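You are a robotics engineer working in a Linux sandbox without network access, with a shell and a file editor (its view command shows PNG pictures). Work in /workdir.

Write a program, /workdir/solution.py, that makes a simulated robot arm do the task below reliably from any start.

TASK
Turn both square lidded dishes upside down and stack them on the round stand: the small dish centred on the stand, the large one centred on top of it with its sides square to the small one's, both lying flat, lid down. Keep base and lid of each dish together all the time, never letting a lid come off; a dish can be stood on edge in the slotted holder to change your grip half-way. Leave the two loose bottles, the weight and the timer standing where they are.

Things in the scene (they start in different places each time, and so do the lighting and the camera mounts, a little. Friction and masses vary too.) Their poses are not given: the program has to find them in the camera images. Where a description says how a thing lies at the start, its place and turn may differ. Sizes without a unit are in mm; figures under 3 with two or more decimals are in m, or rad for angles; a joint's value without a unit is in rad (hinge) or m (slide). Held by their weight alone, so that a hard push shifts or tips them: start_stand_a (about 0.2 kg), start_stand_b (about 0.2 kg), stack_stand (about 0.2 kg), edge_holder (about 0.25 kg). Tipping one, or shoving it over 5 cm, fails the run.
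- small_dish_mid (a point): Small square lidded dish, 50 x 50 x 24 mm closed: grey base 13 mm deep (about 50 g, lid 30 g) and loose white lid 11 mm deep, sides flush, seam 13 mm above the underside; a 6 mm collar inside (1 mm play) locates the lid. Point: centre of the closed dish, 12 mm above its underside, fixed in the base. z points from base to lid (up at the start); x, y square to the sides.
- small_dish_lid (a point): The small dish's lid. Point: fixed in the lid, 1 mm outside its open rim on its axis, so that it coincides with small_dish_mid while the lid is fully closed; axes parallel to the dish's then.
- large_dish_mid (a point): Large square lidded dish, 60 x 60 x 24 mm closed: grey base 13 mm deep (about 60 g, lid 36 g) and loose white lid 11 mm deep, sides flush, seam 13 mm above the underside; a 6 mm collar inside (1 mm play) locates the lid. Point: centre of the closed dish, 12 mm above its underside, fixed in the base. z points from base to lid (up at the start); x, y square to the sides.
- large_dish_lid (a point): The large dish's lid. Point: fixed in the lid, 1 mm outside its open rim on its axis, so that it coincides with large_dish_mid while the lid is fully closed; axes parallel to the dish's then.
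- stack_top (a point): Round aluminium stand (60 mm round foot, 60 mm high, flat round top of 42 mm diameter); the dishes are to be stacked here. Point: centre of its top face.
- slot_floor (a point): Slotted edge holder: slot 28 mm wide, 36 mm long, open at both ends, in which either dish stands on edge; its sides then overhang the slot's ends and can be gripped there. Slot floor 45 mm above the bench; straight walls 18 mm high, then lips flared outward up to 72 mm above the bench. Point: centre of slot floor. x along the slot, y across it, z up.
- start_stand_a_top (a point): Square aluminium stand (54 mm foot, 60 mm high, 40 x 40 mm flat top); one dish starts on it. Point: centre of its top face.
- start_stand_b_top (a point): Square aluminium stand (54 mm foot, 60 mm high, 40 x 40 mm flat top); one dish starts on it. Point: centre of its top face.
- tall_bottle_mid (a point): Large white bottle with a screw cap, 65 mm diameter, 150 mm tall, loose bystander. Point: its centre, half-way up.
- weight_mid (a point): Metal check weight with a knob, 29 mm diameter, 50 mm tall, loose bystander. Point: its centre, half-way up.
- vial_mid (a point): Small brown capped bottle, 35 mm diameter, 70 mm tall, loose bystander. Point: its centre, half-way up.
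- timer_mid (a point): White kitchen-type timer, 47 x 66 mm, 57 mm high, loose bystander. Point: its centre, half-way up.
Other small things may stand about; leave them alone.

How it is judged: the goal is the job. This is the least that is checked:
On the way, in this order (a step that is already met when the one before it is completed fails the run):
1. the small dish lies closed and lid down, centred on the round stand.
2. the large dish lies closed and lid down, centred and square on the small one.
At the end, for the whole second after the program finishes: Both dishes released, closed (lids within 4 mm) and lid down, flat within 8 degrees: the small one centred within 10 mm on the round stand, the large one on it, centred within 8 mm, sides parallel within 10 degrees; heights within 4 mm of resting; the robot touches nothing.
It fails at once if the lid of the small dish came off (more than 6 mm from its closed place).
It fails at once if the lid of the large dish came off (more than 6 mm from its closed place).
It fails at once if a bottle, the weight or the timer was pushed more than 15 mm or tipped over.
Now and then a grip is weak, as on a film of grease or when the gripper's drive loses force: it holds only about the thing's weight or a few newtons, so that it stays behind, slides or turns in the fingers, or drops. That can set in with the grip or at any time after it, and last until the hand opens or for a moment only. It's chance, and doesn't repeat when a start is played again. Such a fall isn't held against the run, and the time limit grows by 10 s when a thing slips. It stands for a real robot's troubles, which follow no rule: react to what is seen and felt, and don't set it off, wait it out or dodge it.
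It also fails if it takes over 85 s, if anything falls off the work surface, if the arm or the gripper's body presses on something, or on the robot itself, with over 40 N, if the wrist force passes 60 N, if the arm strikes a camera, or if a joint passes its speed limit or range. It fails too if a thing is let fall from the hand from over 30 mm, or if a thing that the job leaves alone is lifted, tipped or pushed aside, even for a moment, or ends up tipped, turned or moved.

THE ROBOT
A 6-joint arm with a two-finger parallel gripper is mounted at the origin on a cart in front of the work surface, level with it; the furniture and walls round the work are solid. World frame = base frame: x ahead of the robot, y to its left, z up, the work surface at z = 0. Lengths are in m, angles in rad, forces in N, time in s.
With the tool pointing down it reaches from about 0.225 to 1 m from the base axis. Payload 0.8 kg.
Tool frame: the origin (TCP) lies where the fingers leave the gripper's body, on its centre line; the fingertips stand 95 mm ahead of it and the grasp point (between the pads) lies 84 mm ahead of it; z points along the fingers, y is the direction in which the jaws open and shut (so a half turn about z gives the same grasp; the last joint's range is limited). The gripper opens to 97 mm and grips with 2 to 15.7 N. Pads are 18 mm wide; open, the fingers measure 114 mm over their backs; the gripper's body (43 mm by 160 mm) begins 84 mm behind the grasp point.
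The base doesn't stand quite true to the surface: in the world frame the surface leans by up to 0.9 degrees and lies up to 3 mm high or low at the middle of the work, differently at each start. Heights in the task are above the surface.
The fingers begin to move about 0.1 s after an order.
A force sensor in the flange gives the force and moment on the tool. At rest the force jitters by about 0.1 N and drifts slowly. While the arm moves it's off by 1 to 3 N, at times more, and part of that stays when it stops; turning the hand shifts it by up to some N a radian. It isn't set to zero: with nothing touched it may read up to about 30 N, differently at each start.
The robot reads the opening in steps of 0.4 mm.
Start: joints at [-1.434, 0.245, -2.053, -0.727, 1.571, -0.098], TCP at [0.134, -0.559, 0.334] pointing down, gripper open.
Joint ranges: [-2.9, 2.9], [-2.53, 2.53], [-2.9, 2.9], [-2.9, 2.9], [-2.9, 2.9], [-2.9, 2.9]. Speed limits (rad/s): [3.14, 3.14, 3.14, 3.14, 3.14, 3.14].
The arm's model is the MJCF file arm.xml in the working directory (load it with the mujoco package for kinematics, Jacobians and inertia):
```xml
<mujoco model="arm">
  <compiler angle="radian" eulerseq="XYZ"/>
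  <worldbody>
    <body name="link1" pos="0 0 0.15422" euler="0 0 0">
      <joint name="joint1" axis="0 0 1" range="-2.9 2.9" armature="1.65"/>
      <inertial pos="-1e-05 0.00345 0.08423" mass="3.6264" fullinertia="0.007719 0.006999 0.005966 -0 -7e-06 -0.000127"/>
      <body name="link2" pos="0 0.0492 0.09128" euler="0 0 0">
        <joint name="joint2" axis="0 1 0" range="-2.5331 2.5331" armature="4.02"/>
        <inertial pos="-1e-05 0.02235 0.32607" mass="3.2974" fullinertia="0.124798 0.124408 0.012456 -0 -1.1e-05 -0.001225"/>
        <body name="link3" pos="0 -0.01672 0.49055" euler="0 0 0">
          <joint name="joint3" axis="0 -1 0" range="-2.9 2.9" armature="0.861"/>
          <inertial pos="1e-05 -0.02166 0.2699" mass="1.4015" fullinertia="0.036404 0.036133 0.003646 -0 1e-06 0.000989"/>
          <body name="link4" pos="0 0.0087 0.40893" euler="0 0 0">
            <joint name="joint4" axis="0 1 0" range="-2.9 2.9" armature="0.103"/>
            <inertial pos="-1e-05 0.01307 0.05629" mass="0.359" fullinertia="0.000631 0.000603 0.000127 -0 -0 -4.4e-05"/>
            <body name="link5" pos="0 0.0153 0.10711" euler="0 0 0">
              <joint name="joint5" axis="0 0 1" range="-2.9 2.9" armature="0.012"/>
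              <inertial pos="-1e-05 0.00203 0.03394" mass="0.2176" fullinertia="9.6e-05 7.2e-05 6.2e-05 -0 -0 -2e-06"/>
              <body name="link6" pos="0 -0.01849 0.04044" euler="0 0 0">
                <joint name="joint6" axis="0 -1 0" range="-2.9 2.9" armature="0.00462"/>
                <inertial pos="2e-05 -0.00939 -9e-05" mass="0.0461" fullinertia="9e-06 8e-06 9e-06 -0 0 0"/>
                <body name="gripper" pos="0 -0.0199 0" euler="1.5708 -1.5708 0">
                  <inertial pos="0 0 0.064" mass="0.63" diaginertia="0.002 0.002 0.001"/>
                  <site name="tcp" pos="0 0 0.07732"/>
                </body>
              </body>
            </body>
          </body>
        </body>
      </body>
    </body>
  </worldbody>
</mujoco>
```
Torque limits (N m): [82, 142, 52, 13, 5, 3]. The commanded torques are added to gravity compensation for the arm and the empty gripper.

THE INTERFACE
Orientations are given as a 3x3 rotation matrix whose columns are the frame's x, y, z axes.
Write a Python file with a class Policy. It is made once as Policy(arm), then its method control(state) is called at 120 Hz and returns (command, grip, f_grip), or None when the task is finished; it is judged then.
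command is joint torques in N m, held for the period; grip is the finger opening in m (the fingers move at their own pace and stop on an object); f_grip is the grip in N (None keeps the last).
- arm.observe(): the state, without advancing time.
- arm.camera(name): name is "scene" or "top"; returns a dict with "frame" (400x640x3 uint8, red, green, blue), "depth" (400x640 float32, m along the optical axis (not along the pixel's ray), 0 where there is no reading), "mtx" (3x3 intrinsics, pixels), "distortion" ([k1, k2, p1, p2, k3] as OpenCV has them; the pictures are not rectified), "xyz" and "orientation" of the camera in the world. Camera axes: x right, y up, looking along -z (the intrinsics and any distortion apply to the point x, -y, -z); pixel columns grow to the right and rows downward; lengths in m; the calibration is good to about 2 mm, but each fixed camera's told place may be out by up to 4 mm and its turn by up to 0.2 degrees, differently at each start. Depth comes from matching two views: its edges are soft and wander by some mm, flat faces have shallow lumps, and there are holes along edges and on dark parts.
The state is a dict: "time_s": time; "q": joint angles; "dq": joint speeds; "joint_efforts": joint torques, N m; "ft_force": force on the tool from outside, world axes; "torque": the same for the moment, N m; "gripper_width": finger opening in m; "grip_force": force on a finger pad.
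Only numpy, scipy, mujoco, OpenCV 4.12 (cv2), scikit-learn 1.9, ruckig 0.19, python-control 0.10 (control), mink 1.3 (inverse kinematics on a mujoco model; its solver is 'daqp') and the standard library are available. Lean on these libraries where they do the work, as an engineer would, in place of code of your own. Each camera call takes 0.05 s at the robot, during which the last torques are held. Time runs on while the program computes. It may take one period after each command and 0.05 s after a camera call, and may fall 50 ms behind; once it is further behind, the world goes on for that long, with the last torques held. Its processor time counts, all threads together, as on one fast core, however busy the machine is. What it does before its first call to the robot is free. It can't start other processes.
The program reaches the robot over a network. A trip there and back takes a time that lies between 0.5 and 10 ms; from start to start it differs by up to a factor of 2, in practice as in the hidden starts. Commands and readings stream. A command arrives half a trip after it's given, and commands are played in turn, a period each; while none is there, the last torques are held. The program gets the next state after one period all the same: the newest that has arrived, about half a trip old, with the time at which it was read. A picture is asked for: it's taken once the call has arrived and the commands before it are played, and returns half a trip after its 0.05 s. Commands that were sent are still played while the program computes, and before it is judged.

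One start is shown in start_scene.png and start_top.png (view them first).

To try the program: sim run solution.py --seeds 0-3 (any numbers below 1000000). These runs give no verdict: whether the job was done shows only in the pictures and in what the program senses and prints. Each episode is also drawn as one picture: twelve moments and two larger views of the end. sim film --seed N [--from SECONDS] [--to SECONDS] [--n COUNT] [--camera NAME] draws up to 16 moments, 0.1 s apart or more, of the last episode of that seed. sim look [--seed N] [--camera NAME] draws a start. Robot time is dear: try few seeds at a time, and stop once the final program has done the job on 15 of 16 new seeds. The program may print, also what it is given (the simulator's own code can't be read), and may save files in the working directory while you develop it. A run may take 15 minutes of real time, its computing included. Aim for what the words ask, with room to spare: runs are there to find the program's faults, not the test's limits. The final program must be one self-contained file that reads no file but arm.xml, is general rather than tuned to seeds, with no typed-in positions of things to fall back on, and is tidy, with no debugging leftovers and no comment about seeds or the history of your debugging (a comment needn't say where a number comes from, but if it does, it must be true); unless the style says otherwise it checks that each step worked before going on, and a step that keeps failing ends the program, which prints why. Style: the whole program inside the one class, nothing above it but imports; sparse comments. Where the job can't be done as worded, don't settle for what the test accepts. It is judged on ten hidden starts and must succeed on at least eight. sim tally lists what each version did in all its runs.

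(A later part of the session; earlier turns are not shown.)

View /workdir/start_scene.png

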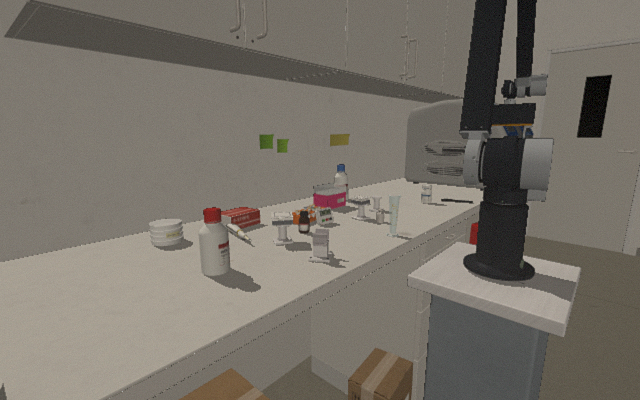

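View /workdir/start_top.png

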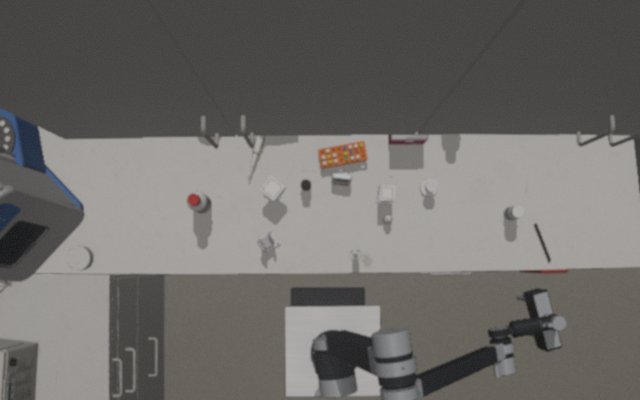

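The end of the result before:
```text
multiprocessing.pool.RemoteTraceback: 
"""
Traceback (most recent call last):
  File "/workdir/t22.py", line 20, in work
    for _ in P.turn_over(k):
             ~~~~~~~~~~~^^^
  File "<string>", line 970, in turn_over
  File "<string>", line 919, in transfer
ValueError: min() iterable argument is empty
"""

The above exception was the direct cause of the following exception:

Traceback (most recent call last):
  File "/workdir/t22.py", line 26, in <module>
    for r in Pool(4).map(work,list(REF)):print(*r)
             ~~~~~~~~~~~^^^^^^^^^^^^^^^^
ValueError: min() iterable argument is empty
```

```bash
cd /workdir; ls; wc -l parts/*.py; cat parts/0_head.py parts/1_motion.py parts/5_job.py
```

```bash
cd /workdir; cat t22.py; cat dev_tail.py; sim tally
```

```text
a.png
arm.xml
b.png
cap.py
cap2.py
cap2_job.py
cap3.py
data
dev.py
dev_tail.py
fd.py
idrun.py
lib.py
mk.py
p0.png
p1.png
parts
pics
pl.py
start_scene.png
start_top.png
t1.py
t10.py
t11.py
t12.py
t13.py
t14.py
t15.py
t16.py
t17.py
t18.py
t19.py
t2.py
t20.py
t21.py
t22.py
t3.py
t4.py
t5.py
t6.py
t7.py
t8.py
t9.py
t_cal.py
tune.py
tune2.py
v.py
v2.py
v3.py
v4.py
v5.py
v6.py
v7.py
   73 parts/0_head.py
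  118 parts/1_motion.py
  100 parts/2_camera.py
  285 parts/3_fit.py
  132 parts/4_plan.py
  296 parts/5_job.py
 1004 total
import itertools

import cv2
import mujoco
import numpy as np
import ruckig
from scipy import ndimage
from scipy.interpolate import CubicSpline
from scipy.optimize import least_squares, linear_sum_assignment, minimize
from scipy.spatial import cKDTree
from scipy.spatial.distance import cdist
from scipy.spatial.transform import Rotation


class Policy:
    """Turns each dish over in two quarter turns, with a new grip in the edge holder."""

    class Failure(Exception):
        pass

    DT = 1 / 120
    UP = np.array([0.0, 0.0, 1.0])
    REACH, TIP = 0.084, 0.095
    OPEN, JAW_ROOM, GRIP_FORCE = 0.097, 0.018, 15.7
    SIDE = {"small": 0.050, "large": 0.060}
    GENTLY = {"speed": 0.45, "accel": 1.2}
    WEIGHT = {"small": 0.78, "large": 0.94}
    THICK, STAND, SLOT_FLOOR, SLOT_LIP = 0.024, 0.060, 0.045, 0.072
    CASING_HALF, CASING_FRONT = np.array([0.0215, 0.080, 0.035]), -0.0073
    POSE_STEP = np.array([7e-4, 7e-4, 0.025, 0.025, 0.025, 0.06])
    # Height, width and spread of hue of each thing's blob in the top camera.
    LOOKS = {"small": (0.083, 0.045, 0.04), "large": (0.083, 0.056, 0.04),
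             "round": (0.056, 0.033, 0.04), "holder": (0.046, 0.040, 0.04)}
    LOOKS_SPREAD = np.array([0.004, 0.0025, 0.045])
    GRID_ORIGIN, GRID_SHAPE, CELL = np.array([0.1, -0.8, -0.02]), (90, 180, 86), 0.009
    COULOMB = np.array([4.65, 10.0, 3.45, 0.83, 0.31, 0.225])
    VISCOUS = np.array([4.0, 8.0, 2.3, 0.34, 0.265, 0.16])
    WRIST_STIFFNESS = np.array([0, 0, 0, 12.0, 10.0, 4.5])
    STICK_BAND = np.array([3, 2, 3, 8, 12, 25]) * 1e-4
    TORQUE_LIMIT = np.array([82, 142, 52, 13, 5, 3.0])

    def __init__(self, arm):
        cv2.setNumThreads(1)
        self.arm = arm
        self.model = mujoco.MjModel.from_xml_path("arm.xml")
        self.model.opt.gravity[:] = 0
        self.data = mujoco.MjData(self.model)
        self.friction = self.COULOMB.copy()
        self.integral = np.zeros(6)
        self.state = self.q_ref = None
        self.v_ref, self.a_ref = np.zeros(6), np.zeros(6)
        self.opening = self.OPEN
        self.wrenches, self.grip_forces = [], []
        self.pixel_rays, self.posts = {}, {}
        self.bench_tilt = np.eye(3)
        self.spheres = self.arm_spheres()
        self.steps = self.job()

    def control(self, state):
        self.state = state
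        if self.q_ref is None:
            self.q_ref = np.array(state["q"])
        self.wrenches.append(np.r_[state["ft_force"], state["torque"]])
        self.grip_forces.append(state["grip_force"])
        try:
            next(self.steps)
        except StopIteration:
            return None
        except self.Failure as why:
            print(f"stopped at {state['time_s']:.1f} s: {why}")
            return None
        return self.servo(), self.opening, self.GRIP_FORCE

    # Kinematics and motion. Tool positions are those of the grasp point.

    def servo(self):
        q, dq = self.state["q"], self.state["dq"]
        self.data.qpos[:], self.data.qvel[:] = q, self.v_ref
        mujoco.mj_forward(self.model, self.data)
        inertia = np.zeros((6, 6))
        mujoco.mj_fullM(self.model, self.data, inertia)
        error = self.q_ref - q
        feedback = inertia @ (500 * error + 33 * (self.v_ref - dq)) + self.WRIST_STIFFNESS * error
        # Dry friction is fed forward, learnt while moving, and nudged past when a joint sticks.
        moving = np.tanh((self.v_ref + 2 * self.DT * self.a_ref) / 5e-4)
        nudge = 0.38 * np.exp(-(dq / 0.004) ** 2) * np.clip(error / self.STICK_BAND, -2, 2)
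        self.friction += 4 * self.DT * feedback * moving * (abs(self.v_ref) > 0.01)
        self.friction = np.clip(self.friction, 0.5 * self.COULOMB, 1.6 * self.COULOMB)
        self.integral += self.DT * (0.8 * feedback - 0.25 * self.integral)
        self.integral = np.clip(self.integral, -0.4 * self.COULOMB, 0.4 * self.COULOMB)
        torque = (inertia @ self.a_ref + self.data.qfrc_bias + feedback + self.integral
                  + self.friction * np.clip(moving + nudge, -1.1, 1.1) + self.VISCOUS * self.v_ref)
        return np.clip(torque, -self.TORQUE_LIMIT, self.TORQUE_LIMIT)

    def tool_pose(self, q=None):
        self.data.qpos[:] = self.state["q"] if q is None else q
        mujoco.mj_kinematics(self.model, self.data)
        rot = self.data.site_xmat[0].reshape(3, 3).copy()
        return self.data.site_xpos[0] + self.REACH * rot[:, 2], rot

    def inverse(self, pos, rot):
        """Elbow-up joint angles, one row per pose; NaN where out of reach."""
        link = self.model.body_pos
        pos, rot = np.reshape(pos, (-1, 3)), np.reshape(rot, (-1, 3, 3))
        rot = np.broadcast_to(rot, (len(pos), 3, 3))
        axis = rot[:, :, 2]
        wrist = pos - axis * (self.REACH + self.model.site_pos[0, 2] - link[6, 1] - link[7, 1])
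        sideways, upper, fore = link[2:6, 1].sum(), link[3, 2], link[4, 2]
        hand = link[5, 2] + link[6, 2]
        with np.errstate(invalid="ignore"):
            radius = np.sqrt(wrist[:, 0] ** 2 + wrist[:, 1] ** 2 - sideways ** 2)
            q1 = np.arctan2(wrist[:, 1], wrist[:, 0]) - np.arctan2(sideways, radius)
            pitch = np.arctan2(-axis[:, 2], axis[:, 0] * np.cos(q1) + axis[:, 1] * np.sin(q1))
            q5 = np.arccos(axis[:, 0] * np.sin(q1) - axis[:, 1] * np.cos(q1))
            out = radius - hand * np.sin(pitch)
            up = wrist[:, 2] - link[1, 2] - link[2, 2] - hand * np.cos(pitch)
            elbow = np.arccos((out ** 2 + up ** 2 - upper ** 2 - fore ** 2) / (2 * upper * fore))
        q2 = np.arctan2(out, up) - np.arctan2(fore * np.sin(elbow), upper + fore * np.cos(elbow))
        link5 = Rotation.from_euler("ZYZ", np.nan_to_num(np.c_[q1, pitch, q5])).as_matrix()
        tool_x = np.einsum("nij,ni->nj", link5, rot[:, :, 0])
        q6 = np.arctan2(-tool_x[:, 0], tool_x[:, 2])
        return np.c_[q1, q2, -elbow, pitch - q2 - elbow, q5, q6]

    def straight_path(self, q, target):
        pos, rot = self.tool_pose(q)
        return self.inverse(np.linspace(pos, target, 8), rot)

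    def swing_path(self, q_from, q_to):
        """The grasp point swings round the base while the hand turns as the joints would turn it."""
        blend = np.linspace(q_from, q_to, 21)
        pos, rot = zip(*map(self.tool_pose, blend))
        ends = [(np.hypot(x, y), np.arctan2(y, x), z) for x, y, z in (pos[0], pos[-1])]
        radius, bearing, z = np.linspace(*ends, len(blend)).T
        path = self.inverse(np.c_[radius * np.cos(bearing), radius * np.sin(bearing), z], np.array(rot))
        path[:, 5] += 2 * np.pi * np.round((blend[:, 5] - path[:, 5]) / (2 * np.pi))
        return path

    def follow(self, path, speed=0.6, accel=2.0, until=None):
        """Runs along a joint path; returns whether `until` cut the run short."""
        if abs(path - path[0]).max() < 1e-4:
            return False
        curve = CubicSpline(np.linspace(0, 1, len(path)), path)
        turn = abs(curve(curve.x, 1)).max()
        length = np.linalg.norm(self.tool_pose(path[-1])[0] - self.tool_pose(path[0])[0]) + 1e-6
        limits = ruckig.InputParameter(1)
        limits.target_position = [1.0]
        limits.max_velocity = [min(1.7 / turn, speed / length)]
        limits.max_acceleration = [min(2.5 * accel / turn, accel / length)]
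        limits.max_jerk = [7 * limits.max_acceleration[0]]
        timing = ruckig.Trajectory(1)
        ruckig.Ruckig(1).calculate(limits, timing)
        stopped = False
        for t in np.arange(self.DT, timing.duration + self.DT, self.DT):
            (s,), (ds,), (dds,) = timing.at_time(min(t, timing.duration))
            self.q_ref, self.v_ref = curve(s), curve(s, 1) * ds
            self.a_ref = curve(s, 2) * ds ** 2 + curve(s, 1) * dds
            yield
            if until and until():
                self.q_ref, stopped = np.array(self.state["q"]), True
                break
        self.v_ref, self.a_ref = np.zeros(6), np.zeros(6)
        return stopped

    def go_straight(self, target, **limits):
        return (yield from self.follow(self.straight_path(self.q_ref, target), **limits))

    def wait(self, seconds):
        for _ in range(round(seconds / self.DT)):
            yield

    def snapshot(self, name, count):
        """The mean of several pictures; the depth is NaN where too few had a reading."""
        shots = [self.arm.camera(name) for _ in range(count)]
        depth = np.array([shot["depth"] for shot in shots])
        readings = np.count_nonzero(depth, axis=0)
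        view = dict(shots[0], name=name)
        view["frame"] = sum(shot["frame"].astype(np.float32) for shot in shots) / count
        view["depth"] = np.where(readings > count // 5, depth.sum(0) / np.maximum(readings, 1), np.nan)
        view["readings"] = readings / count
        return view

    def tool_frame(self, lean, tilt):
        """The hand leans `tilt` from upright towards the level direction `lean`, jaws level."""
        z = -np.cos(tilt) * self.UP - np.sin(tilt) * lean
        y = np.cross(self.UP, lean)
        return self.bench_tilt @ np.c_[np.cross(y, z), y, z]

    @staticmethod
    def heading(angle):
        return np.array([np.cos(angle), np.sin(angle), 0.0])

    # Looking

    def survey(self):
        """Pictures of the bench, then of the hand in three places to correct the cameras."""
        q_seen = self.state["q"]
        views = {"top": self.snapshot("top", 16), "scene": self.snapshot("scene", 6)}
        yield
        sightings = {name: [] for name in views}
        for bearing, turn in ((-0.62, 0.75), (0, 0.75), (0.62, -0.75)):
            rot = self.tool_frame(-self.heading(bearing + turn), 0.95)
            qs = self.inverse([0.55 * self.heading(bearing) + 0.23 * self.UP] * 2, [rot, rot * [-1, -1, 1]])
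            yield from self.follow(self.swing_path(self.q_ref, min(qs, key=lambda q: abs(q[5]))))
            yield from self.wait(0.08)
            for name in views:
                sightings[name].append((self.snapshot(name, 1), self.state["q"]))
            yield
        self.understand(views, sightings, q_seen)
        yield

    def understand(self, views, sightings, q_seen):
        self.corrections = {name: self.calibrate(sightings[name]) for name in views}
        top, scene = (self.shifted(views[name], self.corrections[name]) for name in ("top", "scene"))
        points = self.cloud(scene)
        self.plane = self.fit_plane(points, (points[..., 0] > 0.3) & (np.linalg.norm(points[..., :2], axis=2) < 0.8))
        self.bench_tilt = Rotation.from_rotvec([self.plane[1], -self.plane[0], 0]).as_matrix()
        heights, zone = self.height_map(top)
        self.things = self.find_things((top, scene), heights, zone)
        for name, radius in (("small", 0.036), ("large", 0.043)):
            self.set_post(name, radius, self.STAND + self.THICK)
        self.set_post("round", 0.03, self.STAND)
        self.set_post("holder", 0.03, self.SLOT_LIP)
        self.map_obstacles(top, heights, scene, q_seen)

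    def set_post(self, name, radius, height):
        """The things of the job are kept clear of as upright cylinders."""
        self.posts[name] = (self.things[name][:2], radius, self.on_bench(self.things[name], height)[2])

    def step_back(self):
        """Draws the hand in towards the base, out of the cameras' way."""
        x, y, _ = self.tool_pose()[0]
        bearing = np.arctan2(y, x)
        rots = [self.tool_frame(self.heading(bearing + turn), 0) for turn in (0, np.pi)]
        qs = self.inverse([0.28 * self.heading(bearing) + 0.22 * self.UP] * 2, rots)
        yield from self.travel(min(qs, key=lambda q: abs(q[5] - self.q_ref[5]) + 10 * (abs(q[5]) > 2.7)))
        yield from self.wait(0.05)

    def find_dish(self, kind):
        """Looks which support the dish is on, and how it lies there: (support, pose)."""
        yield from self.step_back()
        views = [self.shifted(self.snapshot(name, count), self.corrections[name])
                 for name, count in (("top", 6), ("scene", 2))]
        heights = self.height_map(views[0])[0]
        for name, bare in (("round", self.stack_height), (kind, self.STAND), ("holder", self.SLOT_FLOOR + 0.012)):
            corner, size, crop = self.window(views[0], self.on_bench(self.things[name], bare + self.THICK), 7)
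            if heights[crop].max() < bare + 0.013:
                continue
            if name == "holder":
                return name, None
            row, col = np.unravel_index(heights[crop].argmax(), (size, size)) + corner[::-1]
            place = self.blob(views[0], heights, row, col)[0]
            misfit = self.joint_misfit(views, kind, place, bare if name == "round" else None)
            pose = self.rough_pose(misfit, kind, place, self.things[name][3:5])[0]
            return name, self.fine_pose(misfit, pose, place)[0]
        raise self.Failure(f"the {kind} dish has dropped and is on none of the supports")

    # Handling

    def way_to(self, q, carrying=False):
        path = self.route(self.q_ref, q, carrying)
        if path is None:
            raise self.Failure("there is no clear way to the next place")
        return path

    def travel(self, q, carrying=False):
        """Up, across and to a halt above the configuration."""
        path, limits = self.way_to(q, carrying), self.GENTLY if carrying else {}
        yield from self.go_straight(self.tool_pose(path[0])[0], **limits)
        yield from self.follow(path, **limits)

    def reach(self, q):
        """Brings the empty hand to a grip; returns whether it got there unhindered."""
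        pos, rot = self.tool_pose(q)
        here, rot_now = self.tool_pose()
        if np.linalg.norm(pos - here) < 0.02 and rot[:, 1] @ rot_now[:, 1] > 0.99:
            path = self.swing_path(self.q_ref, q)
            if self.clearance(path, ["holder"]).min() > 0.01:
                yield from self.follow(path)
                return True
        yield from self.travel(q)
        return (yield from self.feel_to(pos, speed=0.15, accel=1.2, force=7.0)) is None

    def feel_to(self, target, speed, accel=0.4, force=3.0, moment=np.inf):
        """Sinks towards a point until something pushes back; returns that wrench, or None."""
        start = len(self.wrenches)

        def push():
            now = len(self.wrenches)
            before = self.wrenches[max(start - 8, now - 45):max(start, now - 15)]
            return np.mean(self.wrenches[-2:], 0) - np.mean(before, 0)

        touched = yield from self.go_straight(target, speed=speed, accel=accel,
                                              until=lambda: push()[2] > force or np.hypot(*push()[3:5]) > moment)
        return push() if touched else None

    def touch_lid(self, kind):
        """Corrects the bench's height by feeling the top of a dish with the fingertips."""
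        pos = self.on_bench(self.things[kind], self.STAND + self.THICK + self.TIP - self.REACH)
        rots = [self.tool_frame(self.heading(yaw), 0) for yaw in np.arange(12) * np.pi / 6]
        qs, costs = self.pose_costs(pos, rots, [kind])
        if not np.isfinite(costs).any():
            raise self.Failure(f"the {kind} dish is out of reach")
        self.opening = 0.015
        yield from self.travel(qs[np.nanargmin(costs + abs(qs[:, 5] - self.q_ref[5]))])
        yield from self.go_straight(pos + 0.008 * self.UP)
        yield from self.wait(0.1)
        if (yield from self.feel_to(pos - 0.008 * self.UP, speed=0.02)) is None:
            raise self.Failure(f"the lid of the {kind} dish is not where it was seen")
        self.note("lid", 1e3 * (self.tool_pose()[0] - pos)[2])
        self.plane[2] += (self.tool_pose()[0] - pos)[2]
        yield from self.go_straight(pos + 0.03 * self.UP)

    def holding(self, kind):
        return abs(self.state["gripper_width"] - self.SIDE[kind]) < 0.003

    def grip_is_firm(self, kind, since):
        return self.holding(kind) and min(self.grip_forces[since:]) > 0.8 * self.GRIP_FORCE

    def release(self, kind):
        self.opening = self.SIDE[kind] + self.JAW_ROOM
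        yield from self.wait(0.35)

    def pick_up(self, kind):
        """Grips the dish and checks, within the depth of its collar, that all of it comes along."""
        pos, rot = self.tool_pose(self.q_ref)
        lever = np.cross(rot[:, 2] * (self.REACH + self.model.site_pos[0, 2]), -self.UP)
        for _ in range(6):
            self.opening = self.SIDE[kind] - 0.012
            yield from self.wait(0.18)
            empty = np.mean(self.wrenches[-15:], 0)
            yield from self.wait(0.2)
            if not self.holding(kind):
                self.note("not holding", self.state["gripper_width"] * 1e3)
                break
            gripped = len(self.grip_forces) - 1
            yield from self.go_straight(pos + 0.004 * self.UP, speed=0.05, accel=0.5,
                                        until=lambda: not self.grip_is_firm(kind, gripped))
            # After a small step down, a dish that slides in the fingers no longer hangs on them.
            step = self.tool_pose(self.q_ref)[0] - 0.0015 * self.UP
            resting = yield from self.feel_to(step, speed=0.015, force=4.0, moment=0.35)
            yield from self.wait(0.12)
            weight = (np.mean(self.wrenches[-10:], 0) - empty)[3:] @ lever / (lever @ lever)
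            self.note("weigh", weight / self.WEIGHT[kind], min(self.grip_forces[gripped:]), resting)
            if self.grip_is_firm(kind, gripped) and weight > 0.3 * self.WEIGHT[kind]:
                return True
            print(f"the grip on the {kind} dish is weak; gripping again")
            if resting is None:
                yield from self.feel_to(pos, speed=0.015, moment=0.2)
            yield from self.release(kind)
            yield from self.go_straight(pos)
        yield from self.release(kind)
        return False

    def lower(self, pos):
        """Lowers the dish until it meets something: (height left above `pos`, wrench of an early contact)."""
        normal = self.bench_tilt[:, 2]
        early = yield from self.feel_to(pos + 0.045 * normal, speed=0.25, accel=1.2, force=7.0)
        if early is None:
            yield from self.wait(0.08)
            early = yield from self.feel_to(pos + 0.004 * normal, speed=0.06, force=3.5, moment=0.45)
        if early is not None:
            yield from self.go_straight(self.tool_pose()[0] + 0.003 * normal)
        yield from self.wait(0.08)
        hit = yield from self.feel_to(pos - 0.01 * normal, speed=0.015, moment=0.16)
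        self.note("down", 1e3 * (self.tool_pose()[0] - pos)[2], early, hit)
        return (self.tool_pose()[0] - pos)[2], early

    def enter_slot(self, kind, pos):
        """Lowers the dish into the holder, giving way to the lips; returns whether it got in."""
        across = self.heading(self.things["holder"][2] + np.pi / 2)
        shift = 0.0
        for blind_shift in (0.006, -0.006, 0.011, -0.011):
            gap, push = yield from self.lower(pos + shift * across)
            if not self.holding(kind):
                break
            if gap < 0.015:
                self.things["holder"][:2] += shift * across[:2]
                return True
            print(f"the {kind} dish met the holder's lip; trying beside it")
            sideways = 0 if push is None else push[:3] @ across
            shift = shift + 0.0035 * np.sign(sideways) if abs(sideways) > 1.0 else blind_shift
            clear = max(0.048, gap + 0.015) * self.bench_tilt[:, 2]
            yield from self.go_straight(self.tool_pose()[0] + clear - gap * self.bench_tilt[:, 2], **self.GENTLY)
            yield from self.go_straight(pos + shift * across + clear, **self.GENTLY)
        return False

    def transfer(self, kind, plan, into_slot=False):
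        """Carries the dish from one support to another; returns whether it was set down there."""
        _, q_from, q_to = plan
        if q_from is None:
            raise self.Failure(f"there is no room for the hand to move the {kind} dish")
        source, target = self.tool_pose(q_from)[0], self.tool_pose(q_to)[0]
        self.opening = self.SIDE[kind] + self.JAW_ROOM
        if not (yield from self.reach(q_from)) or not (yield from self.pick_up(kind)):
            return False
        self.mark("picked")
        path, lifted = self.way_to(q_to, carrying=True), len(self.grip_forces) - 1
        yield from self.go_straight(self.tool_pose(path[0])[0], **self.GENTLY)
        arrived = False
        if self.grip_is_firm(kind, lifted):
            yield from self.follow(path, **self.GENTLY)
            self.note("carried", min(self.grip_forces[lifted:]))
            if self.holding(kind) and into_slot:
                arrived = yield from self.enter_slot(kind, target)
            elif self.holding(kind):
                yield from self.lower(target)
                arrived = True
        if not self.holding(kind):
            print(f"the {kind} dish has slipped from the fingers")
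        elif not arrived:
            print(f"putting the {kind} dish back")
            yield from self.travel(q_from, carrying=True)
            yield from self.lower(source)
        arrived = arrived and self.holding(kind)
        yield from self.release(kind)
        return arrived

    # The job

    def in_holder(self, kind):
        return self.on_bench(self.things["holder"], self.SLOT_FLOOR + self.SIDE[kind] / 2), "holder"

    def on_stack(self, pose, lift=0.0):
        return self.on_bench(pose, self.stack_height + self.THICK / 2 + lift), "round"

    def plan_to_holder(self, kind, lid_side):
        start = self.on_bench(self.things[kind], self.STAND + self.THICK / 2), kind
        return self.best_transfer(start, self.in_holder(kind), self.quarter_turns(self.things[kind][2], 4, lid_side))

    def plan_to_stack(self, kind, lid_side):
        turns = self.quarter_turns(self.stack_pose[2], 12 if kind == "small" else 4, -lid_side)
        return self.best_transfer(self.in_holder(kind), self.on_stack(self.stack_pose),
                                  [(cost, edge, flat) for cost, flat, edge in turns])

    def plan_to_centre(self, pose, twist):
        # Gripped a little high, the fingertips stay above whatever the dish overhangs.
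        turns = [(4 * (tilt - np.pi / 4) ** 2, self.tool_frame(self.heading(side), tilt),
                  self.tool_frame(self.heading(side - twist), tilt))
                 for tilt in np.radians([30, 45, 60]) for side in pose[2] + np.arange(4) * np.pi / 2]
        return self.best_transfer(self.on_stack(pose, 0.002), self.on_stack(self.stack_pose, 0.002), turns)

    def turn_over(self, kind):
        """Moves the dish on from wherever it is, until it is seen to lie centred on the stack."""
        support, pose, lid_side = kind, self.things[kind], None
        yield from self.touch_lid(kind)
        for _ in range(6):
            if support == kind:
                self.things[kind] = pose
                across = self.heading(self.things["holder"][2] + np.pi / 2)
                plans = [(side, self.plan_to_holder(kind, side)) for side in (across, -across)]
                lid_side, plan = min(plans, key=lambda entry: entry[1][0] + self.plan_to_stack(kind, entry[0])[0])
                yield
                if (yield from self.transfer(kind, plan, into_slot=True)):
                    support = "holder"
            elif support == "round":
                twist = (pose[2] - self.stack_pose[2] + np.pi / 4) % (np.pi / 2) - np.pi / 4 if kind == "large" else 0
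                self.note("stack", 1e3 * (pose[:2] - self.stack_pose[:2]), np.degrees(twist))
                if np.linalg.norm(pose[:2] - self.stack_pose[:2]) < 0.004 and abs(twist) < np.radians(5):
                    self.stack_pose = pose
                    self.stack_height += self.THICK
                    return
                print(f"the {kind} dish lies off centre or askew; setting it right")
                yield from self.transfer(kind, self.plan_to_centre(pose, twist))
            if support == "holder":
                self.set_post("holder", 0.035, self.SLOT_FLOOR + self.SIDE[kind])
                plan = self.plan_to_stack(kind, lid_side)
                yield
                self.set_post("round", 0.043, self.stack_height + self.THICK)
                yield from self.transfer(kind, plan)
            support, pose = yield from self.find_dish(kind)
            yield
        raise self.Failure(f"the {kind} dish could not be stacked in six tries")

    def note(self, *a):
        pass

    def mark(self, what):
        pass

    def job(self):
        yield from self.survey()
        self.stack_pose, self.stack_height = self.things["round"], self.STAND
        for kind in self.SIDE:
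            yield from self.turn_over(kind)
            self.set_post("holder", 0.03, self.SLOT_LIP)
            self.set_post(kind, 0.03, self.STAND)
        print(f"both dishes are stacked after {self.state['time_s']:.1f} s")
```

```text
from lib import *
from multiprocessing import Pool
REF=pickle.load(open('data/ref_b.pkl','rb'));F=CS+sorted(glob.glob('data/s_*'))
def work(key):
    P=make();P.find_things=lambda *a:REF[key];prep(P,F[key] if isinstance(key,int) else key)
    P.q_ref=np.array([.74,.59,-2.41,-2.16,.9,.61]);P.state=dict(q=P.q_ref,time_s=0,gripper_width=.05);P.stack_pose,P.stack_height=P.things['round'],P.STAND;G=[];log=[]
    def feel(t,**k):
        yield from P.go_straight(t if k['speed']>.03 else P.tool_pose()[0]);return None if k['speed']>.03 else np.zeros(6)
    def pick(k):
        yield;return True
    def find(k):
        yield from P.step_back();return 'round',P.stack_pose if k=='large' else np.r_[P.stack_pose[:2],P.yaw,0,0]
    tr=P.transfer
    def transfer(k,plan,**kw):
        if plan[1] is not None:log.append(plan[0]);j=P.tool_pose(plan[2])[1][:,1];P.yaw=np.arctan2(j[1],j[0])
        return tr(k,plan,**kw)
    P.feel_to,P.pick_up,P.find_dish,P.transfer=feel,pick,find,transfer;P.holding=lambda k:True;P.grip_is_firm=lambda *a:True;pl=P.plane.copy();n=0
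    try:
        for k in P.SIDE:
            for _ in P.turn_over(k):
                P.state['q']=P.q_ref;P.plane[:]=pl;n+=1
                if n%6==0:G.append(P.clearance(P.q_ref[None],P.posts)[0])
            P.set_post("holder",.03,P.SLOT_LIP);P.set_post(k,.03,P.STAND)
    except P.Failure as e:return key,str(e)
    return key,round(n/120),round(min(G)*1e3),np.round(log,1)
for r in Pool(4).map(work,list(REF)):print(*r)

import pickle, os
_Base = Policy
class Policy(_Base):
    def __init__(s, arm):
        super().__init__(arm); s.L = []; s.M = []; s.U = None; s.n = 0; s.f0 = None
        s.fault = eval(open('/workdir/fault.txt').read()) if os.path.exists('/workdir/fault.txt') else None
    def understand(s, *a):
        s.U = a; return super().understand(*a)
    def note(s, *a):
        print('%.1f' % s.state['time_s'], *[x if isinstance(x, (str, type(None))) else np.round(x, 2) for x in a])
    def snapshot(s, name, count):
        v = super().snapshot(name, count)
        if s.U: s.M.append(dict(v, frame=v['frame'].astype('f2'), depth=v['depth'].astype('f4'), readings=None, t=s.state['time_s']))
        return v
    def mark(s, what):
        if what == 'picked':
            s.n += 1
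            if s.fault and s.n in s.fault: s.f0 = (s.state['time_s'] + s.fault[s.n][0], s.fault[s.n][1], s.state['gripper_width'])
    def control(s, st):
        r = super().control(st)
        s.L.append((st, s.q_ref.copy(), s.opening))
        if r is None:
            tag = '%.4f' % s.U[0]['top']['xyz'][0]; print('tag', tag)
            s.snapshot('top', 1); s.snapshot('scene', 1); pickle.dump(s.U, open('/workdir/data/u_%s.pkl' % tag, 'wb'))
            pickle.dump(dict(L=s.L, M=s.M, things=getattr(s, 'things', None), plane=s.plane, cor=s.corrections), open('/workdir/data/r_%s.pkl' % tag, 'wb'))
        elif s.f0 and 0 <= st['time_s'] - s.f0[0] < s.f0[1]:
            return r[0], s.f0[2] + 0.002, r[2]
        return r
version 1, cap.py: 8 runs, on seeds 0-7; peak wrist force 0 N, highest fall 0 mm, largest shift of a thing to be left alone 1 mm
version 2, idrun.py: 1 runs, on seeds 8; peak wrist force 44 N, highest fall 24 mm, largest shift of a thing to be left alone 2 mm
version 3, idrun.py: 1 runs, on seeds 9; peak wrist force 1 N, highest fall 0 mm, largest shift of a thing to be left alone 0 mm
version 4, cap2.py: 13 runs, on seeds 10-21,23; peak wrist force 1 N, highest fall 0 mm, largest shift of a thing to be left alone 0 mm
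version 5, dev.py: 2 runs, on seeds 22-23; peak wrist force 30 N, highest fall 58 mm, largest shift of a thing to be left alone 7 mm
version 6, cap3.py: 30 runs, on seeds 30-59; peak wrist force 0 N, highest fall 0 mm, largest shift of a thing to be left alone 1 mm
version 7, dev.py: 7 runs, on seeds 23-29; peak wrist force 9 N, highest fall 0 mm, largest shift of a thing to be left alone 6 mm
version 8, dev.py: 4 runs, on seeds 23-26; peak wrist force 4 N, highest fall 36 mm, largest shift of a thing to be left alone 0 mm
version 9, dev.py: 4 runs, on seeds 60-63; peak wrist force 31 N, highest fall 101 mm, largest shift of a thing to be left alone 2 mm
The program as it stands hasn't run.
```

```bash
cd /workdir; sed -i 's/P=make();P.find/P=make();P.grip_forces=[15.7];P.find/' t22.py; OMP_NUM_THREADS=1 python t22.py; cat parts/4_plan.py
```

```text
0 31 30 [1.3 1.1 0.9 1.1]
1 33 12 [5.4 4.5 4.3 4. ]
2 31 26 [1.  1.8 1.1 1.1]
3 32 29 [1.  1.3 1.7 1.4]
4 33 29 [0.9 1.2 1.1 1.2]
5 33 21 [1.4 1.5 1.3 1.4]
6 32 24 [1.1 1.1 1.1 1.1]
7 34 20 [0.9 3.1 2.2 2.7]
8 33 30 [1.  1.2 1.1 1.3]
9 34 30 [1.  3.1 1.1 2.3]
10 31 26 [1.1 1.1 2.  1.2]
11 32 33 [1.1 1.1 0.9 1.1]
12 32 41 [1.2 1.1 1.  1.1]
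13 32 28 [1.  1.5 1.1 1.1]
14 34 33 [1.2 1.2 1.2 1.2]
15 33 25 [1.9 2.1 1.6 1.8]
16 34 34 [1.1 1.3 1.2 1.3]
17 34 27 [1.1 3.5 1.5 4.2]
18 33 24 [1.2 1.6 1.5 1.3]
19 32 34 [0.9 1.2 0.9 1.2]
20 32 22 [1.  1.  0.9 1. ]
21 30 34 [1.2 1.4 1.1 1.3]
22 31 26 [1.2 1.1 1.  1. ]
23 31 23 [0.9 1.1 0.9 1.1]
24 31 27 [2.2 1.1 1.  1.1]
25 32 40 [1.1 1.2 1.1 1.2]
26 32 26 [1.2 1.1 1.7 1.1]
27 33 35 [1.  1.2 0.9 1.2]
28 31 31 [1.4 1.  0.9 1.2]
29 32 30 [1.3 1.  1.1 1.3]
30 34 38 [1.  1.1 1.2 1.1]
31 33 31 [1.2 1.6 1.2 1.6]
32 32 28 [2.4 1.5 2.  1.5]
33 34 28 [1.1 1.2 1.1 1.3]
34 31 27 [1.  1.1 0.9 1.1]
35 32 22 [1.  1.3 1.  1.1]
36 32 25 [1.1 1.2 1.1 1.1]
37 32 23 [0.9 1.1 0.9 1.3]
38 32 37 [0.9 1.2 1.  1.2]
39 33 17 [4.2 3.8 3.6 3.4]
40 32 18 [1.2 1.  0.9 1. ]
41 32 35 [1.  1.2 1.  1.1]
42 31 33 [4.8 3.7 2.2 2. ]
data/u_0.2993.pkl 31 37 [1.1 1.2 0.9 1.1]
data/u_0.2870.pkl 31 18 [0.9 1.2 1.1 1.2]
data/u_0.3273.pkl 34 32 [1.  1.2 1.  1.2]
data/u_0.3034.pkl 34 20 [1.4 1.5 1.4 1.4]
data/u_0.3149.pkl 33 25 [1.1 1.  0.9 1.2]
data/u_0.3333.pkl 30 19 [0.9 1.  1.1 1.2]
data/u_0.3118.pkl 31 23 [2.2 2.4 1.9 2.1]
    # Keeping clear

    def arm_spheres(self):
        """Rows of (body, centre in the body, radius) that enclose the moving parts."""
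        rods = [("link2", (0, 0.03, 0.09), (0, 0.03, 0.43), 0.042, 8),
                ("link3", (0, -0.05, 0), (0, 0.05, 0), 0.06, 3),
                ("link3", (0, -0.022, 0.08), (0, -0.022, 0.38), 0.028, 10),
                ("link4", (0, -0.058, 0), (0, 0.018, 0), 0.036, 4),
                ("link4", (0, 0.0153, 0.04), (0, 0.0153, 0.12), 0.025, 4),
                ("link6", (0, 0.03, 0), (0, -0.01, 0), 0.026, 3)]
        rods += [("gripper", (x, -0.072, z), (x, 0.072, z), 0.0135, 9)
                 for x in (-0.0125, 0.0125) for z in (0.009, 0.029, 0.049, 0.069)]
        rods += [("gripper", (0, y, 0.09), (0, y, 0.166), 0.01, 6) for y in (-0.039, 0.039)]
        return np.array([(self.model.body(body).id, *centre, radius) for body, first, last, radius, count in rods
                         for centre in np.linspace(first, last, count)])

    def sphere_centres(self, path):
        body = self.spheres[:, 0].astype(int)
        centres = []
        for q in path:
            self.tool_pose(q)
            frames = self.data.xmat[body].reshape(-1, 3, 3)
            centres.append(self.data.xpos[body] + np.einsum("nij,nj->ni", frames, self.spheres[:, 1:4]))
        return np.array(centres)

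    def map_obstacles(self, top, heights, scene, q_seen):
        """A grid of distances to everything that isn't part of the job."""
        points = self.cloud(top)
        peak = cv2.dilate(heights, np.ones((9, 9)))
        low = (heights > np.maximum(0.018, 0.5 * peak)) & (heights < 0.25) & (top["readings"] > 0.4)
        rays, rise = self.rays(top)[low], heights[low, None]
        from_top = top["xyz"] + rays * (rise - top["xyz"][2]) / rays[:, 2:]
        # Glass shows only from the side. Steep depth there is the smear between two things.
        side = self.cloud(scene)
        steep = np.hypot(*np.gradient(scene["depth"]))
        solid = (scene["readings"] > 0.7) & (steep < np.where(side[..., 2] > 0.3, 0.04, 0.007))
        from_side = side[solid & (side[..., 2] > 0.03)]
        unmatched = np.isinf(cKDTree(from_top).query(from_side, distance_upper_bound=0.045)[0])
        glass = from_side[unmatched & (from_side[:, 2] < 0.25)]
        away = (glass - scene["xyz"]) * [1, 1, 0]
        glass += 0.01 * away / np.linalg.norm(away, axis=1, keepdims=True)
        glass = (glass[:, None] + self.drum(0.03, 0, 0)[0]).reshape(-1, 3)
        points = np.vstack([from_top, from_side, glass, points[(heights > 0.25) & (top["readings"] > 0.9)]])
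        own = cKDTree(self.sphere_centres([q_seen])[0]).query(points, distance_upper_bound=0.09)[0] < 0.09
        keep = ~own & (np.linalg.norm(points[:, :2], axis=1) > 0.22)
        for place, _, height in self.posts.values():
            keep &= (np.linalg.norm(points[:, :2] - place, axis=1) > 0.052) | (points[:, 2] > height + 0.02)
        # Depth rounds off the tops of things, so they are taken to be higher.
        points = points[keep] + np.outer(points[keep, 2] < 0.25, [0, 0, 0.018])
        cells = np.round((points - self.GRID_ORIGIN) / self.CELL).astype(int)
        full = np.zeros(self.GRID_SHAPE, bool)
        full[tuple(cells[((cells >= 0) & (cells < self.GRID_SHAPE)).all(1)].T)] = True
        standing = int(0.29 / self.CELL)
        full[..., standing::-1] = np.logical_or.accumulate(full[..., standing::-1], axis=2)
        self.field = ndimage.distance_transform_edt(~full) * self.CELL

    def clearance(self, path, ignore=(), carrying=False):
        """The least gap at each configuration between the robot and its surroundings or itself."""
        valid = (abs(path) < [2.8, 2.4, 2.8, 2.7, 2.85, 2.8]).all(1) & (path[:, 4] > 0.3)
        gaps = np.full(len(path), -1.0)
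        if not valid.any():
            return gaps
        centres, radii, body = self.sphere_centres(path[valid]), self.spheres[:, 4], self.spheres[:, 0]
        x, y, z = np.moveaxis(centres, 2, 0)
        off_base = np.maximum(np.hypot(x, y) - np.where(z > 0.14, 0.11, 0.06), z - 0.32) - radii
        own = off_base[:, body >= self.model.body("link4").id].min(1)
        for link, part in (("link2", "link4"), ("link3", "link6")):
            near, far = body == self.model.body(link).id, body >= self.model.body(part).id
            apart = np.array([cdist(spheres[near], spheres[far]) for spheres in centres])
            own = np.minimum(own, (apart - radii[near, None] - radii[far]).min((1, 2)))
        if carrying:
            dish = np.array([self.tool_pose(q)[0] for q in path[valid]])
            centres, radii = np.concatenate([centres, dish[:, None]], 1), np.r_[radii, 0.044]
        cells = np.moveaxis((centres - self.GRID_ORIGIN) / self.CELL, 2, 0)
        room = ndimage.map_coordinates(self.field, cells, order=1, mode="nearest")
        room = np.minimum(room, centres[..., 2] - self.bench_height(centres) + 0.01)
        for name, (place, radius, height) in self.posts.items():
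            if name not in ignore:
                out, up = np.linalg.norm(centres[..., :2] - place, axis=2) - radius, centres[..., 2] - height
                room = np.minimum(room, np.hypot(np.maximum(out, 0), np.maximum(up, 0)))
        gaps[valid] = np.minimum(own, (room - radii).min(1))
        return gaps

    def raised(self, q, level):
        pos, rot = self.tool_pose(q)
        return self.inverse(np.r_[pos[:2], max(level, pos[2])], rot)[0]

    def route(self, q_from, q_to, carrying):
        """The lowest clear swing from above one configuration to above another."""
        best, best_gap = None, 0.004
        for level in np.arange(0.135, 0.31, 0.025):
            path = self.swing_path(self.raised(q_from, level), self.raised(q_to, level))
            gaps = self.clearance(path, carrying=carrying)
            if gaps.min() > best_gap:
                best, best_gap = path, gaps.min()
            if gaps.min() > 0.018:
                break
        return best

    def pose_costs(self, pos, rots, ignore):
        """Joint angles for each orientation, and a price on being cramped there or just above."""
        qs = self.inverse(np.tile(pos, (len(rots), 1)), np.array(rots))
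        above = self.inverse(np.tile(pos + 0.1 * self.UP, (len(rots), 1)), np.array(rots))
        gaps = np.minimum(self.clearance(qs, ignore), self.clearance(above, ignore))
        return qs, np.where(gaps > 0.003, 10 * np.clip(1 - gaps / 0.035, 0, 1) ** 2, np.inf)

    def best_transfer(self, source, target, turns):
        """The cheapest of some grips, each a tool orientation at either end, as (cost, q from, q to).

        `source` and `target` are the dish's centre and the name of what it rests on.
        """
        grips = [(cost, first * jaws, last * jaws) for cost, first, last in turns for jaws in ([1, 1, 1], [-1, -1, 1])]
        costs, firsts, lasts = zip(*grips)
        q_from, from_costs = self.pose_costs(source[0], firsts, [source[1]])
        q_to, to_costs = self.pose_costs(target[0], lasts, [target[1]])
        costs = (np.array(costs) + from_costs + to_costs
                 + 0.5 * abs(q_to - q_from).max(1) + 0.3 * abs(q_from - self.q_ref).max(1))
        for best in np.argsort(costs)[:np.isfinite(costs).sum()]:
            if self.route(q_from[best], q_to[best], True) is not None:
                return costs[best], q_from[best], q_to[best]
        return np.inf, None, None

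    def quarter_turns(self, yaw, count, lean):
        """Grips that fit a dish both lying and on edge, as (cost, orientation lying, orientation on edge).

        Lying, the hand comes from one of `count` directions. On edge it leans towards `lean`,
        on the side of the face that is uppermost when the dish lies.
        """
        return [(4 * (tilt - np.pi / 4) ** 2, self.tool_frame(self.heading(yaw + 2 * np.pi * i / count), tilt),
                 self.tool_frame(lean, np.pi / 2 - tilt) * [-1, -1, 1])
                for tilt in np.radians([25, 35, 45, 55, 65]) for i in range(count)]
```

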